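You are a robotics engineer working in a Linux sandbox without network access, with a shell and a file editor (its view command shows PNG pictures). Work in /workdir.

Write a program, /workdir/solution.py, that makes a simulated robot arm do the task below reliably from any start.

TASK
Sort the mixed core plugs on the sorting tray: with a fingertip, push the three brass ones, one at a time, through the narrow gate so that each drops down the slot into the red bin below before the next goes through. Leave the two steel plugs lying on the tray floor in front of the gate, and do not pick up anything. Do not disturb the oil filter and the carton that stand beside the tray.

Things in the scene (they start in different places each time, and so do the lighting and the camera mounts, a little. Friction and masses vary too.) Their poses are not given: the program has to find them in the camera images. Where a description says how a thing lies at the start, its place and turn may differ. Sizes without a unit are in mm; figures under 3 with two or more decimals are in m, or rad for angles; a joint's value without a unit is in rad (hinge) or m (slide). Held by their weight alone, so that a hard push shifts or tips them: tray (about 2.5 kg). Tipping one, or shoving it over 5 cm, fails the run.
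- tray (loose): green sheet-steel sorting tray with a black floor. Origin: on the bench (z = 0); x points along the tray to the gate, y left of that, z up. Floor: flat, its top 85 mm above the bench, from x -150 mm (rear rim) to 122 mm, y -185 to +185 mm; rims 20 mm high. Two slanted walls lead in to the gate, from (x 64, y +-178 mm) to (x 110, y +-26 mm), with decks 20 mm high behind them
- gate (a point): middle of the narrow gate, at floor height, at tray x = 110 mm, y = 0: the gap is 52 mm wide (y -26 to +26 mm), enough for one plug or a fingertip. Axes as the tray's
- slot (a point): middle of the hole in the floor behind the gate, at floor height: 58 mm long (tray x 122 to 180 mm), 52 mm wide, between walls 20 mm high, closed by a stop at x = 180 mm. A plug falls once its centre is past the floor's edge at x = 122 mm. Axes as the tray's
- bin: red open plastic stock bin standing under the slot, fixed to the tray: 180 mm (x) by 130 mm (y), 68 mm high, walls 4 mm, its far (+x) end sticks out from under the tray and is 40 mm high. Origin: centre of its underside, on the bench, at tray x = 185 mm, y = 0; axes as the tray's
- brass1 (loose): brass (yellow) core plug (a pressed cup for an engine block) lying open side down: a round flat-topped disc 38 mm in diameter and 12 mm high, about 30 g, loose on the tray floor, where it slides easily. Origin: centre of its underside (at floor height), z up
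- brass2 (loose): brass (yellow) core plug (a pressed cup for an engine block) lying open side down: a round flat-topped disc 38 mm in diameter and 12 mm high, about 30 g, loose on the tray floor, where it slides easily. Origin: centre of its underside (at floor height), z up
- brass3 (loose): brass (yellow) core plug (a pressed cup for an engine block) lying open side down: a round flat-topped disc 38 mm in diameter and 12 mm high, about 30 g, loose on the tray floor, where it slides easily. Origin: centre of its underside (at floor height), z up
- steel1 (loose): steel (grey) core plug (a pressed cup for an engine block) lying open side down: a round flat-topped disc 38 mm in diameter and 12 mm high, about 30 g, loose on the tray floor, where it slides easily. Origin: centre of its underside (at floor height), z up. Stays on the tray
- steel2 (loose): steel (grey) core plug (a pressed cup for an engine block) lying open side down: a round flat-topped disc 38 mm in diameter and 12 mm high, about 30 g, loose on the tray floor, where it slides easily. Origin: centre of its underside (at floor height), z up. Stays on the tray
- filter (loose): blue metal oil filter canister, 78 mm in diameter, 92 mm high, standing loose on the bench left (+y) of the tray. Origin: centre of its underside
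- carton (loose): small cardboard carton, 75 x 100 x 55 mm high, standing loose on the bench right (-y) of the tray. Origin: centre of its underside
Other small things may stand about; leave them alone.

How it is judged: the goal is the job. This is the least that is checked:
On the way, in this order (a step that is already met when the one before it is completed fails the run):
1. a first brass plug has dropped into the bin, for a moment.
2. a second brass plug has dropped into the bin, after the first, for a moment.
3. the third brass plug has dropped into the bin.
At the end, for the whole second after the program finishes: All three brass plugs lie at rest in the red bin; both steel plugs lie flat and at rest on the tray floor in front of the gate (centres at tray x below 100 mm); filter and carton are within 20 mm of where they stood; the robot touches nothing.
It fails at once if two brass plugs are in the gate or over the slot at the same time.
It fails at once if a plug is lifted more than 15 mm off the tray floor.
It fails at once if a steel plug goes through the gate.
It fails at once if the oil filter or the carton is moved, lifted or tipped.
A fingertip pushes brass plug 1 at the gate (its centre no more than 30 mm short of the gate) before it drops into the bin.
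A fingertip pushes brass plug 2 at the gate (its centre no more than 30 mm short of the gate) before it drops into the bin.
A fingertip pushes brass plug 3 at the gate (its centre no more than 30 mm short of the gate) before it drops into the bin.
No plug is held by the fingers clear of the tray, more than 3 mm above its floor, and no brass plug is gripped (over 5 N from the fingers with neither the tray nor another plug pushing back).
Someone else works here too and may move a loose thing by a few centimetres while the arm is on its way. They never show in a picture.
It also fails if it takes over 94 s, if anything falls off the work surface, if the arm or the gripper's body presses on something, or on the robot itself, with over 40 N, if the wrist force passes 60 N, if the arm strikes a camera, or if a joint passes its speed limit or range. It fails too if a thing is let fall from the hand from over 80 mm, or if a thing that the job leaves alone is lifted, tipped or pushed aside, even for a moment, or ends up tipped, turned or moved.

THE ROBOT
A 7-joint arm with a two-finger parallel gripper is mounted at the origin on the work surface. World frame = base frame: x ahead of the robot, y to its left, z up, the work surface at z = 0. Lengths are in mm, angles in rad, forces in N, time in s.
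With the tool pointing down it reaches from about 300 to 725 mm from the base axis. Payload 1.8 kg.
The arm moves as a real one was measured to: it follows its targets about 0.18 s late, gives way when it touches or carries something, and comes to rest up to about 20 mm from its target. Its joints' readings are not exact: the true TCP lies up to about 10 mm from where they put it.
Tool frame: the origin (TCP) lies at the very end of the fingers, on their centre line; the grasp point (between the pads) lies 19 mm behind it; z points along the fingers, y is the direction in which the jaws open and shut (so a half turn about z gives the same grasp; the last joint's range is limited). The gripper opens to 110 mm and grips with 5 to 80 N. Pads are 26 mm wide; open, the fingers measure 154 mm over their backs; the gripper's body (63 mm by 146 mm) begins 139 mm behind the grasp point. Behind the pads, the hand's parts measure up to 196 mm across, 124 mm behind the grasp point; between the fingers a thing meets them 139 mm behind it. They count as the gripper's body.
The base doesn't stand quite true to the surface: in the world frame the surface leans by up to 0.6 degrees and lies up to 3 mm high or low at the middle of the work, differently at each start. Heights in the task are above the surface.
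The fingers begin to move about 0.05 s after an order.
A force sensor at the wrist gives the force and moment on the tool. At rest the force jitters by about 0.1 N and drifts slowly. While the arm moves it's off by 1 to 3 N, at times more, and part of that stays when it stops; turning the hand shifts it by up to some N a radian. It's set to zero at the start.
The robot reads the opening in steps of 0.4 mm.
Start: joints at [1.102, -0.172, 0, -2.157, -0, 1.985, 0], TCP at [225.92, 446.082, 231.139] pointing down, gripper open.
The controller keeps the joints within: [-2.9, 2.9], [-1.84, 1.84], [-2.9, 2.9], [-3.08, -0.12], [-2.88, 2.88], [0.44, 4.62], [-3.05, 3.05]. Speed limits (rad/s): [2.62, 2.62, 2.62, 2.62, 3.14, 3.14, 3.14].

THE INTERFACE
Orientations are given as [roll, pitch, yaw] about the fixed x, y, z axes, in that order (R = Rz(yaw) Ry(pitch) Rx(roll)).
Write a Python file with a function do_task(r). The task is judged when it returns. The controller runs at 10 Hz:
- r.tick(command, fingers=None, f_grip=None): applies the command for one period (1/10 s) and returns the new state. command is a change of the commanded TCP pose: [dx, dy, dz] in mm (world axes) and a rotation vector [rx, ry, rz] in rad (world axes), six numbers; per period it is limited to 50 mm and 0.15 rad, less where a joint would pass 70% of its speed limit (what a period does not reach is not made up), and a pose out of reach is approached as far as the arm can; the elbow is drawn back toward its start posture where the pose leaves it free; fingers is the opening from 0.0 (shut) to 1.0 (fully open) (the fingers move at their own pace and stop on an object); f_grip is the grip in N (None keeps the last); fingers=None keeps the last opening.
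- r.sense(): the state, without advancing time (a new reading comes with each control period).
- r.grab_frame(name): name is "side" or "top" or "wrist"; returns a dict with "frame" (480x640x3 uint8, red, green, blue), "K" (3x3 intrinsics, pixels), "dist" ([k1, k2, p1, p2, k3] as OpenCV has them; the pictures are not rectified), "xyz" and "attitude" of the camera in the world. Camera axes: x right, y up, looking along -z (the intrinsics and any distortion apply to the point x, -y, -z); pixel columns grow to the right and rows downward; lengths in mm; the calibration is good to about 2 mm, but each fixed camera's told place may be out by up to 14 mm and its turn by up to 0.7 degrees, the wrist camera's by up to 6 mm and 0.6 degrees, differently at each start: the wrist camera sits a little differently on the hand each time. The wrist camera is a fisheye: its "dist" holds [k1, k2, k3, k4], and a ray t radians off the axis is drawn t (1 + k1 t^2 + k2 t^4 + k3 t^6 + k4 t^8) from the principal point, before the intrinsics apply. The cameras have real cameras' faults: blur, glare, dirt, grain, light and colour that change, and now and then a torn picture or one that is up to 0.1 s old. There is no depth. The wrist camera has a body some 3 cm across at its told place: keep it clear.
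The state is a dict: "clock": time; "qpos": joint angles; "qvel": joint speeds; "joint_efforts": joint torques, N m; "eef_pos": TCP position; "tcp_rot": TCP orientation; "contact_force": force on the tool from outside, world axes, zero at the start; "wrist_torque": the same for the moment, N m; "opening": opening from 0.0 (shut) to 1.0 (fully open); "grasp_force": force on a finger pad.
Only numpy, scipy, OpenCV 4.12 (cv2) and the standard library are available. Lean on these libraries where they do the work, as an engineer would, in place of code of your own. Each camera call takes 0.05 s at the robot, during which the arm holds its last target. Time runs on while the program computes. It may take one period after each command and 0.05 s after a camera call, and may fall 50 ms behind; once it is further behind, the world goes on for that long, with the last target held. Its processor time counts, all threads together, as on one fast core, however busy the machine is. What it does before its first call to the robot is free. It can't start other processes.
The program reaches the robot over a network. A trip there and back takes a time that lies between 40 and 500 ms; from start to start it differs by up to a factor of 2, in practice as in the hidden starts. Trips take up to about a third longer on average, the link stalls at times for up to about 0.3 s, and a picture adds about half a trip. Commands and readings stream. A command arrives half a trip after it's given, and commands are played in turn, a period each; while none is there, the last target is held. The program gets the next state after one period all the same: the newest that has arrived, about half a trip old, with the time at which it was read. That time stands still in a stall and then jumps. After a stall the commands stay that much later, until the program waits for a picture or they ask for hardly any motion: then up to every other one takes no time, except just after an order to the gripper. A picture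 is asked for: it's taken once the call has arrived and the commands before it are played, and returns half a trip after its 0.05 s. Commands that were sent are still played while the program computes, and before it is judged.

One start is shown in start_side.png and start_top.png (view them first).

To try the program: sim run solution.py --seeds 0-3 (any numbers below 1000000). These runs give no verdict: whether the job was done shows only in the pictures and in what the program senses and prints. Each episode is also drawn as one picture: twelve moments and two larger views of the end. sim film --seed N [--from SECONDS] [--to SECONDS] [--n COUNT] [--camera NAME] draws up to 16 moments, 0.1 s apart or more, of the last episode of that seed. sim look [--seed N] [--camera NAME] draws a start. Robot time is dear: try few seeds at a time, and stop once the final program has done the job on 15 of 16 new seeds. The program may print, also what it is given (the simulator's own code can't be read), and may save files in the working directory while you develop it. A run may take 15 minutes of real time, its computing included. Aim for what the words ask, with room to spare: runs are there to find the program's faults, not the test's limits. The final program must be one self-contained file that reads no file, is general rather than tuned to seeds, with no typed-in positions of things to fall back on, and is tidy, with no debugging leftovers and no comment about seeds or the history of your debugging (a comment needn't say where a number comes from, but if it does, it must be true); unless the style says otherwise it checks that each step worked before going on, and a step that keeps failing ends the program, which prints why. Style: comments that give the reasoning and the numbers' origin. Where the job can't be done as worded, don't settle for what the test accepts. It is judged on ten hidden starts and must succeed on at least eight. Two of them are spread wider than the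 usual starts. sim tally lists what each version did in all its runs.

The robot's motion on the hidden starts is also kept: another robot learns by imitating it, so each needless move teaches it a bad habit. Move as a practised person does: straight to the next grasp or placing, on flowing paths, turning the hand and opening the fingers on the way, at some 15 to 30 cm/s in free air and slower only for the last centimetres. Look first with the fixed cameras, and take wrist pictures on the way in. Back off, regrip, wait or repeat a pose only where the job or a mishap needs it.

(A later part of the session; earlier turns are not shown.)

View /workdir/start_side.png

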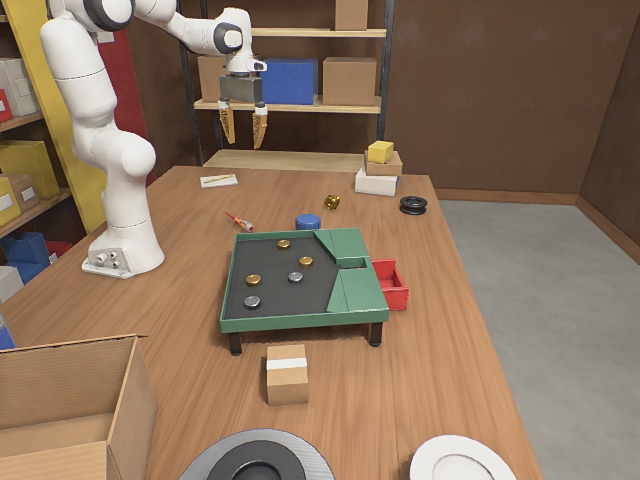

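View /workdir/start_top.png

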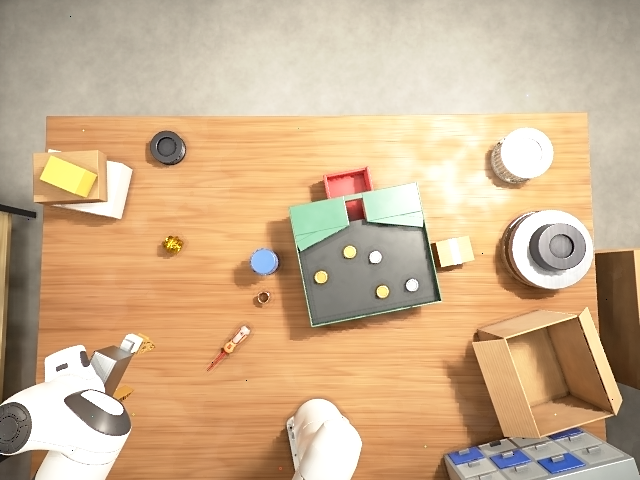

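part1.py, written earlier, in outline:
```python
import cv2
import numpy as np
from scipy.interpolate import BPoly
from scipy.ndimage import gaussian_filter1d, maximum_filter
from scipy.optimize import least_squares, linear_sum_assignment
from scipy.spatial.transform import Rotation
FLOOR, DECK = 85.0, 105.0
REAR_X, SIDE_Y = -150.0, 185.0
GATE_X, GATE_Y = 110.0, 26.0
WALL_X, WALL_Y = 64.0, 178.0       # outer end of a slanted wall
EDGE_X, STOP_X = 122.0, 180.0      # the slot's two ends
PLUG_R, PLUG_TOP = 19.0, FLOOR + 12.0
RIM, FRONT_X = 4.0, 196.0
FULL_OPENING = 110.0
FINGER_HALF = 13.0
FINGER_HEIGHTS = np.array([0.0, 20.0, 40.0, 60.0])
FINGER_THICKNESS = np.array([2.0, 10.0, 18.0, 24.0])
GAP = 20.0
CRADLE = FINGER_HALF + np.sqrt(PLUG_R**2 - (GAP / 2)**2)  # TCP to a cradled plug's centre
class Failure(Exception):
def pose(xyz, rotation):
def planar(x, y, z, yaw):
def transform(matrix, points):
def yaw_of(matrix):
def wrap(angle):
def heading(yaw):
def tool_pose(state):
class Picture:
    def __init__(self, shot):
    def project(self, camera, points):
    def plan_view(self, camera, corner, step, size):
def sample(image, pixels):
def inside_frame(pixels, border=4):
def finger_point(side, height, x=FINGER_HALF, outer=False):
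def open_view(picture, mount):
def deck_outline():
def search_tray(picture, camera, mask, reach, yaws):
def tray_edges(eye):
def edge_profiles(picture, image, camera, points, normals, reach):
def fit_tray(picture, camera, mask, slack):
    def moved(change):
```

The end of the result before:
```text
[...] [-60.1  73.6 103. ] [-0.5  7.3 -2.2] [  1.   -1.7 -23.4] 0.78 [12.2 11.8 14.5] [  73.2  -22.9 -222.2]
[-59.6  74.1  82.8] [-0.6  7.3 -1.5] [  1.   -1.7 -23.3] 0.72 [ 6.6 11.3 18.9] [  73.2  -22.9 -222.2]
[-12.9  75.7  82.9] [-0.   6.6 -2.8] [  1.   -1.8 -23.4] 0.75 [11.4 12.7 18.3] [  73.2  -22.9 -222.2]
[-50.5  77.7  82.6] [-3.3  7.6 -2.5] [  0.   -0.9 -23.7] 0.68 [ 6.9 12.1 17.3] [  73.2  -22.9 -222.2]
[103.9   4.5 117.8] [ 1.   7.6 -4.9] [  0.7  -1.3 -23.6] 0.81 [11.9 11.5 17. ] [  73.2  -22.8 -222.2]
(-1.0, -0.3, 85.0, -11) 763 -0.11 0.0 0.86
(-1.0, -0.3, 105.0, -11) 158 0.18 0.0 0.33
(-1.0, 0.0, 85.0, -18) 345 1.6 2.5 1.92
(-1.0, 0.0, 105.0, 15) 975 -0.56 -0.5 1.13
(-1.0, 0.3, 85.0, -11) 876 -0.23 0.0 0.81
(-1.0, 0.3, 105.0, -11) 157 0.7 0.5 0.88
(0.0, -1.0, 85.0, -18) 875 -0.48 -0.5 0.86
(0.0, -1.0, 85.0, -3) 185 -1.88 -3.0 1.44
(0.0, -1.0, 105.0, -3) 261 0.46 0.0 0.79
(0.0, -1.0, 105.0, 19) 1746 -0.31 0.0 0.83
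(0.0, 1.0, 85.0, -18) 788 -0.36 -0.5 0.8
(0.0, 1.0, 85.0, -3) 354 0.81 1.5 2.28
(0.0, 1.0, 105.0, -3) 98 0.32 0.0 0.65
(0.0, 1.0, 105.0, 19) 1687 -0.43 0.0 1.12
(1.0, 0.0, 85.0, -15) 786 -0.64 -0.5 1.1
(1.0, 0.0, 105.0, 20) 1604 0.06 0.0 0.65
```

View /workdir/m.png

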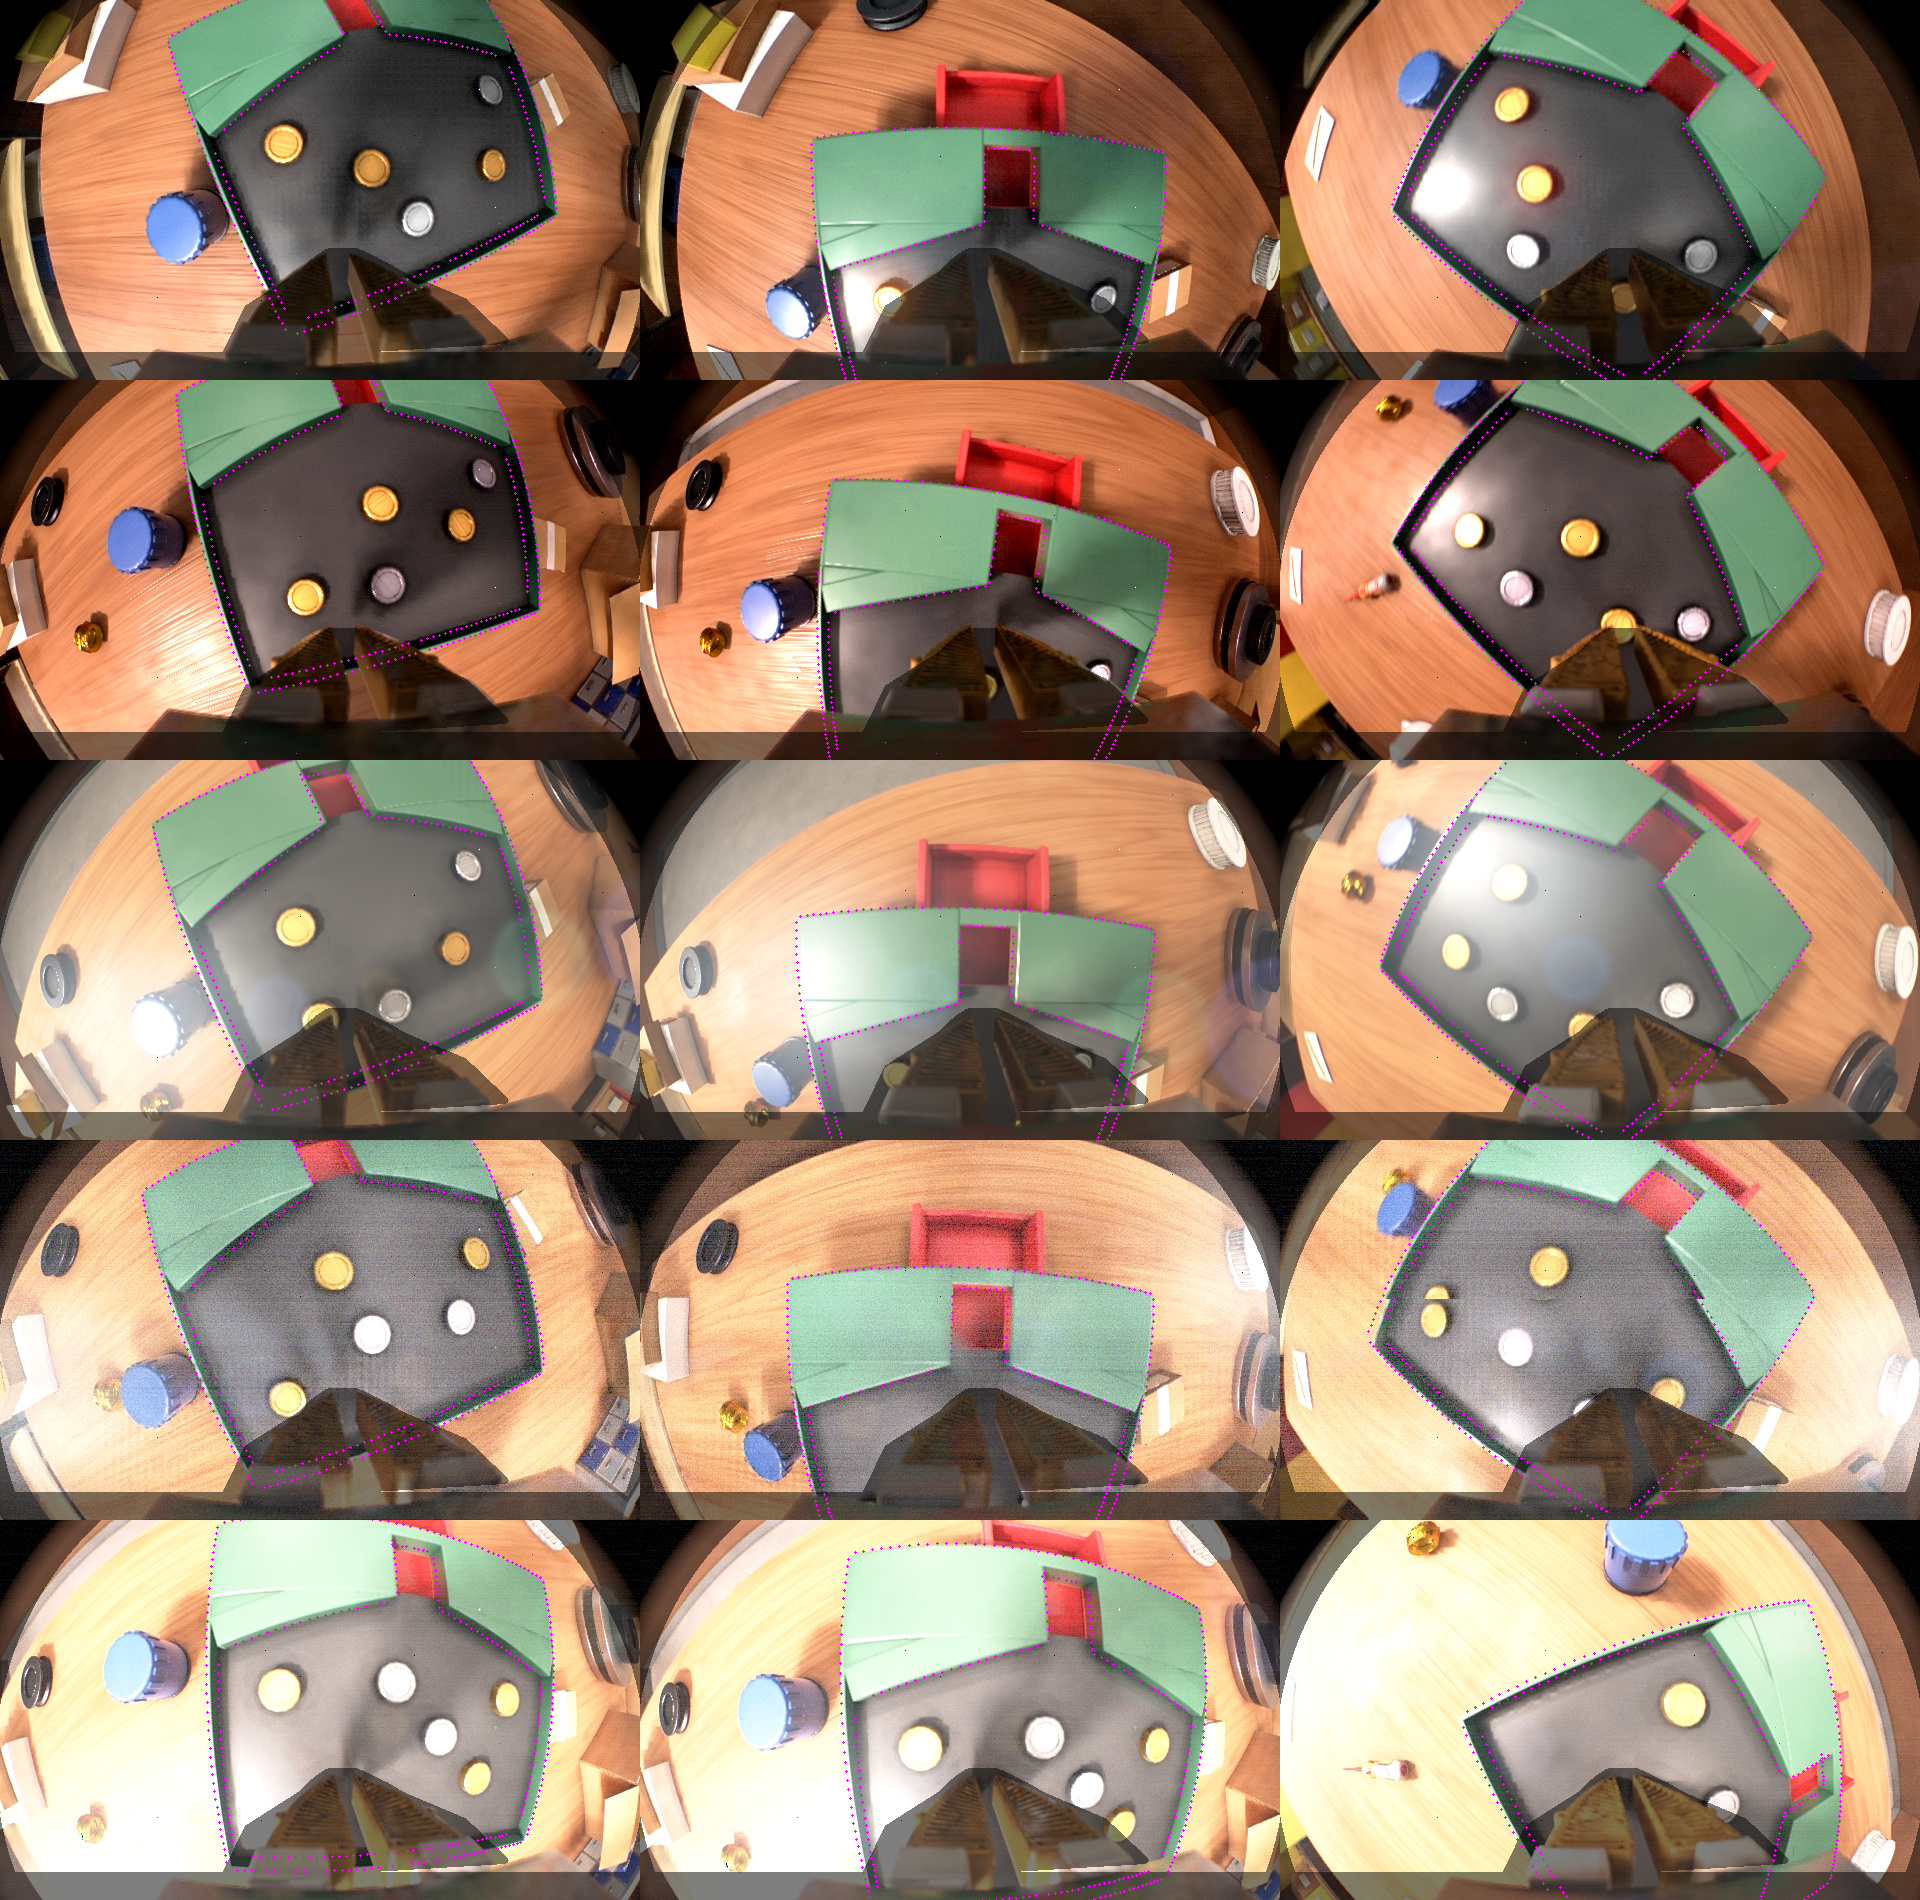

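```bash
cd /workdir; cat > t2.py <<'E'
from part1 import *
import pickle
np.set_printoptions(precision=2,suppress=True,linewidth=200)
DATA=pickle.load(open('d/fits.pk','rb'))
segs={'slantT':((109,29),(67,168),(-.957,-.29),105),'slantF':((109,29),(67,168),(-.957,-.29),85),'slotT':((113,26),(176,26),(0,-1),105),
'stopT':((180,4),(180,22),(-1,0),105),'edge':((122,3),(122,19),(1,0),85),'sideO':((-144,189),(190,189),(0,1),105),'front':((196,5),(196,183),(1,0),105),'rearO':((-154,8),(-154,179),(-1,0),105)}
P=[];N=[];S=[]
for k,(a,b,n,z) in enumerate(segs.values()):
    for m in([1,1],[1,-1]):
        c=int(np.hypot(*np.subtract(a,b))/6)+2;P.append(np.c_[np.linspace(a,b,c)*m,np.full(c,z)]);N.append(np.tile([*np.multiply(n,m),0],(c,1)));S+= [k]*c
P=np.vstack(P);N=np.vstack(N)*1.;S=np.array(S)
V=[]
for si,D in enumerate(DATA):
  for j,(f,cam,mount) in enumerate(D[1:]):
    if si<8 and j in(0,4):continue
    p=Picture(f);rgb=cv2.GaussianBlur(f['frame'].astype(np.float32),(0,0),.8);p.lin=(rgb[...,1]-rgb[...,0])/rgb.mean()
    V.append([p,cam,open_view(p,mount),si,mount])
off=np.zeros(len(segs))
for it in range(12):
  A=np.zeros((len(segs),)*2);b=np.zeros(len(segs));st={}
  for v in V:
    p,cam,m=v[:3];Q=P+N*off[S,None]
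    px,ac,sh,fall=edge_profiles(p,p.lin,cam,Q,N,3)
    ok=inside_frame(px,8)&(sample(m,px[None])[0]>0)&(fall.max(1)>.04)
    ok&=(S!=1)|(((cam[:3,3]-Q)*N).sum(1)>60)
    d=sh[fall.argmax(1)];w=ok/np.sqrt(1+(d/1.)**2)
    J=np.array([((p.project(pose(c[3:],Rotation.from_rotvec(c[:3]))@cam,Q)-px)*ac).sum(1)/1e-4 for c in np.eye(6)*1e-4]).T*w[:,None]
    B=np.eye(len(segs))[S]*(((p.project(cam,Q+N)-px)*ac).sum(1)*w)[:,None];r=d*w
    H=np.linalg.inv(J.T@J);c=H@J.T@r;v[1]=pose(c[3:],Rotation.from_rotvec(c[:3]))@cam
    Bp=B-J@H@J.T@B;A+=Bp.T@Bp;b+=Bp.T@r
    for k in range(len(segs)):st.setdefault(k,[]).extend(d[ok&(S==k)])
  lam=np.diag([3e3,1,3e3,300,300,1,1,1.]);off+=np.linalg.solve(A+lam,b-lam@off)
print(dict(zip(segs,off.round(2))));print([(len(x),np.mean(x).round(2),np.std(x).round(2)) for x in st.values()])
for p,cam,m,si,mount in V:
    T2=p.told@np.linalg.inv(cam);tcp=cam@np.linalg.inv(mount);T=Picture(DATA[si][0][0]).told@np.linalg.inv(DATA[si][0][1]);tr=np.linalg.inv(T)@p.told@np.linalg.inv(mount)
    print(si,tcp[:3,3],tcp[:2,3]-tr[:2,3],(tcp[2,3]-(p.told@np.linalg.inv(mount))[2,3]).round(1),np.degrees(Rotation.from_matrix(T2[:3,:3]).as_euler('xyz')))
o=[]
for k in (2,22,26,37):
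    p,cam=V[k][:2];o.append(sample(np.exp(p.log),p.plan_view(cam,np.array([30,-210,105.]),.42,(450,1000))));o[-1]*=255/o[-1].max()
cv2.imwrite('m.png',np.hstack(o)[...,::-1])
E
OMP_NUM_THREADS=1 python3 t2.py
```

View /workdir/m.png

```text
{'slantT': np.float64(0.05), 'slantF': np.float64(-1.82), 'slotT': np.float64(0.04), 'stopT': np.float64(-0.18), 'edge': np.float64(0.26), 'sideO': np.float64(0.53), 'front': np.float64(0.51), 'rearO': np.float64(0.02)}
[(1696, np.float64(0.26), np.float64(1.08)), (819, np.float64(-0.34), np.float64(1.11)), (829, np.float64(0.26), np.float64(0.58)), (279, np.float64(-0.25), np.float64(0.63)), (304, np.float64(0.69), np.float64(0.7)), (3216, np.float64(0.01), np.float64(0.41)), (1700, np.float64(0.03), np.float64(0.33)), (653, np.float64(0.03), np.float64(0.56))]
0 [-89.11  68.07 118.23] [-14.13  -8.89] -4.7 [  0.69  -1.87 -13.89]
0 [  1.72  21.52 117.72] [-13.69  -6.86] -6.8 [  0.47  -1.8  -13.73]
0 [ 75.54  -6.98 113.81] [-12.39  -5.69] -7.9 [  0.22  -1.62 -13.78]
0 [ -77.69 -121.64  120.14] [-11.44  -6.12] -3.2 [  0.13  -2.   -13.76]
1 [-98.87  75.23 125.09] [-19.53   0.71] 1.8 [ -0.14  -1.75 -20.29]
1 [ -7.07  29.15 124.25] [-19.91   0.61] -0.1 [ -0.19  -1.83 -20.27]
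1 [ 63.52  -1.71 119.74] [-19.81   0.14] -1.6 [ -0.45  -1.36 -20.39]
1 [ -88.89 -115.97  123.33] [-20.45   0.18] 1.2 [ -0.59  -1.51 -20.34]
2 [-90.59 109.46 122.23] [-11.25  16.35] -1.9 [-0.09 -1.57 19.26]
2 [  0.51  61.95 121.91] [-10.27  17.98] -3.4 [-0.14 -1.49 19.36]
2 [ 74.82  27.68 117.27] [-8.42 19.09] -4.1 [-0.3  -1.21 19.26]
2 [-74.16 -80.31 120.23] [-4.19 21.73] -1.6 [-0.6  -1.41 19.17]
3 [-113.3    83.8   128.82] [-16.53   2.14] 4.1 [  0.15  -2.1  -11.62]
3 [-22.06  50.64 128.89] [-17.08   2.03] 2.3 [  0.09  -2.27 -11.5 ]
3 [ 58.09  24.5  122.4 ] [-16.53   1.43] 0.9 [ -0.14  -2.   -11.57]
3 [ -76.16 -111.2   127.31] [-14.42  -1.89] 5.1 [ -0.27  -2.07 -11.7 ]
4 [-69.19  78.99 124.2 ] [4.9  5.35] 1.0 [ -0.05  -1.96 -20.55]
4 [ 22.42  34.75 123.44] [5.02 7.07] -0.9 [ -0.16  -2.13 -20.44]
4 [ 93.45   4.99 119.15] [5.38 8.32] -2.3 [ -0.2   -1.92 -20.41]
4 [ -61.85 -105.54  124.29] [ 2.64 11.42] 2.1 [ -0.18  -2.33 -20.48]
5 [-86.81  69.29 126.01] [-8.86 -6.11] 1.3 [-0.2  -2.45  2.14]
5 [  2.48  26.86 124.54] [-8.21 -5.39] -1.9 [-0.26 -2.45  2.29]
5 [ 78.5   -9.41 117.19] [-7.42 -5.42] -4.1 [-0.45 -2.21  2.31]
5 [ -70.44 -123.15  122.59] [-6.15 -4.12] 1.2 [-0.67 -2.03  2.28]
6 [-85.27  73.4  122.55] [-7.88 -6.07] -1.8 [-0.49 -1.69 11.68]
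6 [  5.3   29.26 122.05] [-7.68 -6.25] -3.5 [-0.74 -1.68 11.57]
6 [ 79.43  -5.63 116.74] [-6.93 -6.33] -4.6 [-0.97 -1.35 11.49]
6 [ -70.13 -116.33  119.85] [-6.16 -2.8 ] -1.7 [-1.03 -1.68 11.51]
7 [-88.48  71.67 116.42] [-13.14  -3.46] -7.9 [ 0.12 -1.54 -7.06]
7 [ -0.68  28.51 116.99] [-13.19  -1.78] -9.0 [-0.02 -1.45 -7.03]
7 [ 75.8   -2.7  111.46] [-12.41  -0.6 ] -10.1 [-0.17 -0.98 -7.07]
7 [ -76.76 -118.65  115.12] [-13.02  -1.17] -7.5 [-0.45 -1.29 -7.09]
8 [-55.18  75.96 145.33] [4.13 9.76] -3.0 [  0.92  -2.76 -22.99]
8 [-56.18  75.61 106.45] [3.5 9.3] -2.5 [  0.77  -2.69 -22.76]
8 [-55.68  76.16  85.96] [3.33 9.34] -2.2 [  0.78  -2.67 -22.63]
8 [-12.14  76.6   86.59] [0.78 7.54] -2.9 [  0.63  -2.68 -23.19]
8 [-49.58  79.51  85.03] [-2.44  9.36] -3.8 [  0.33  -1.58 -23.19]
8 [104.72   4.32 120.29] [1.8  7.36] -6.3 [  0.39  -3.01 -23.39]
[ WARN:0@2.377] global loadsave.cpp:1063 imwrite_ Unsupported depth image for selected encoder is fallbacked to CV_8U.
```

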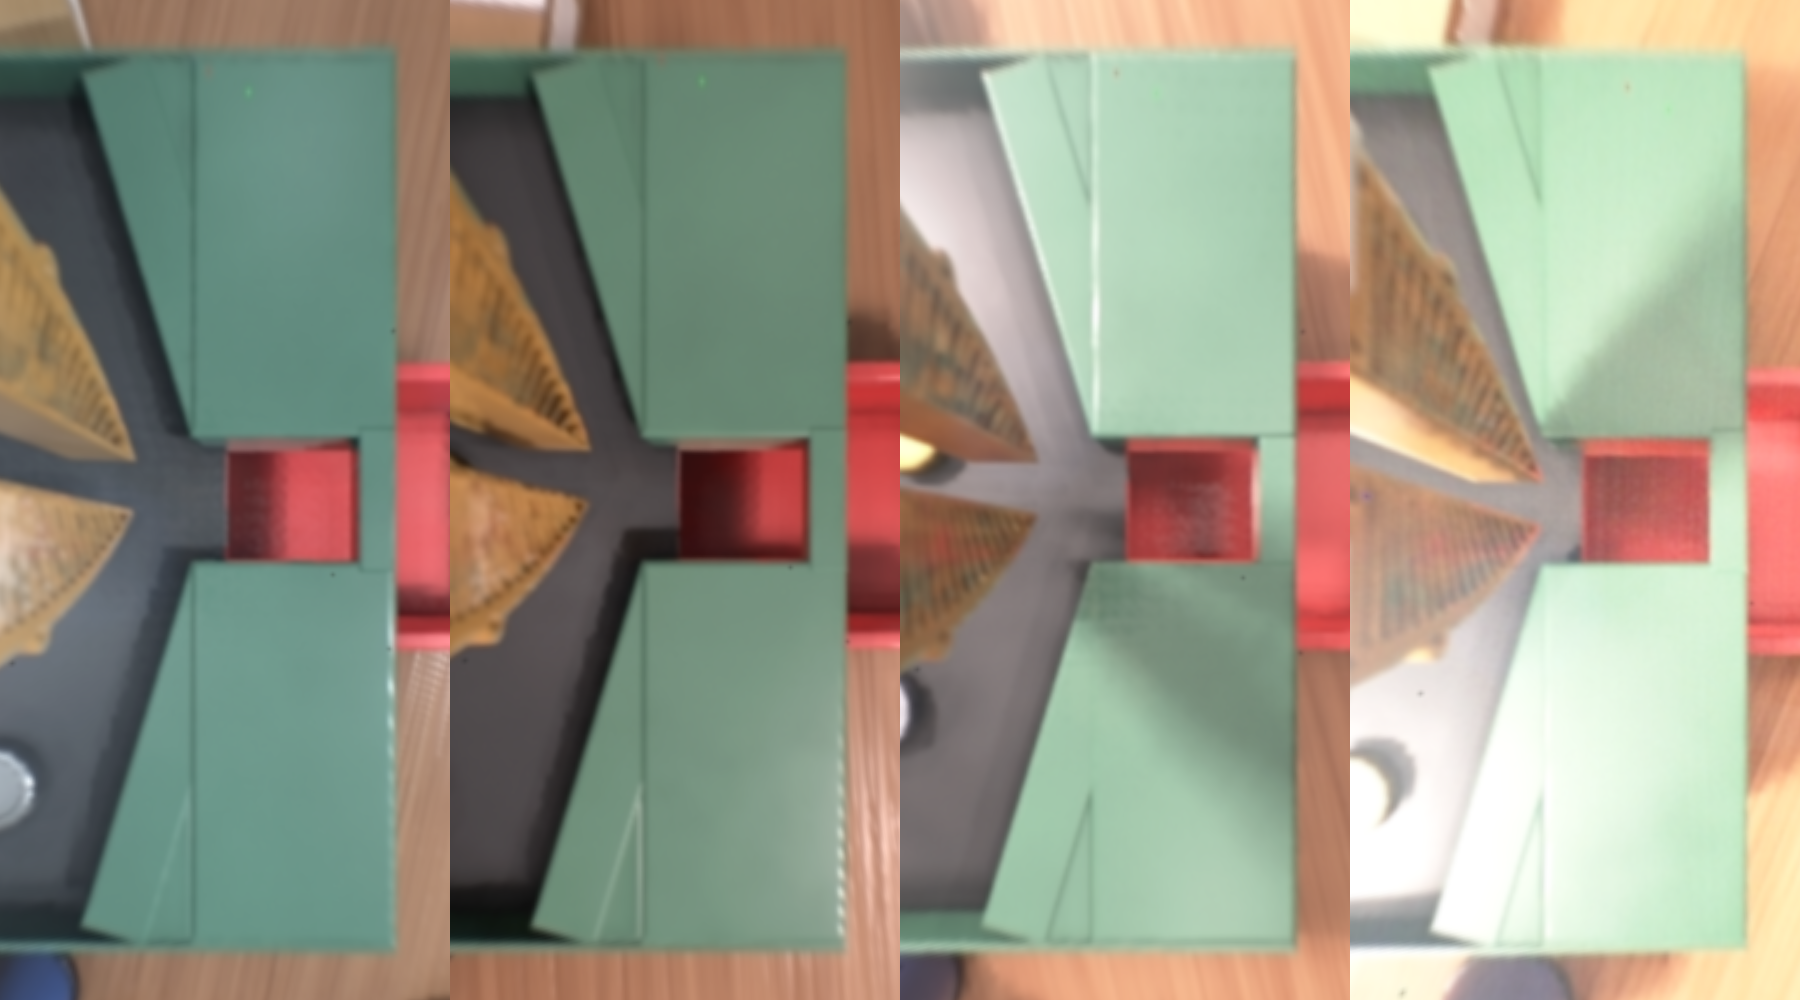

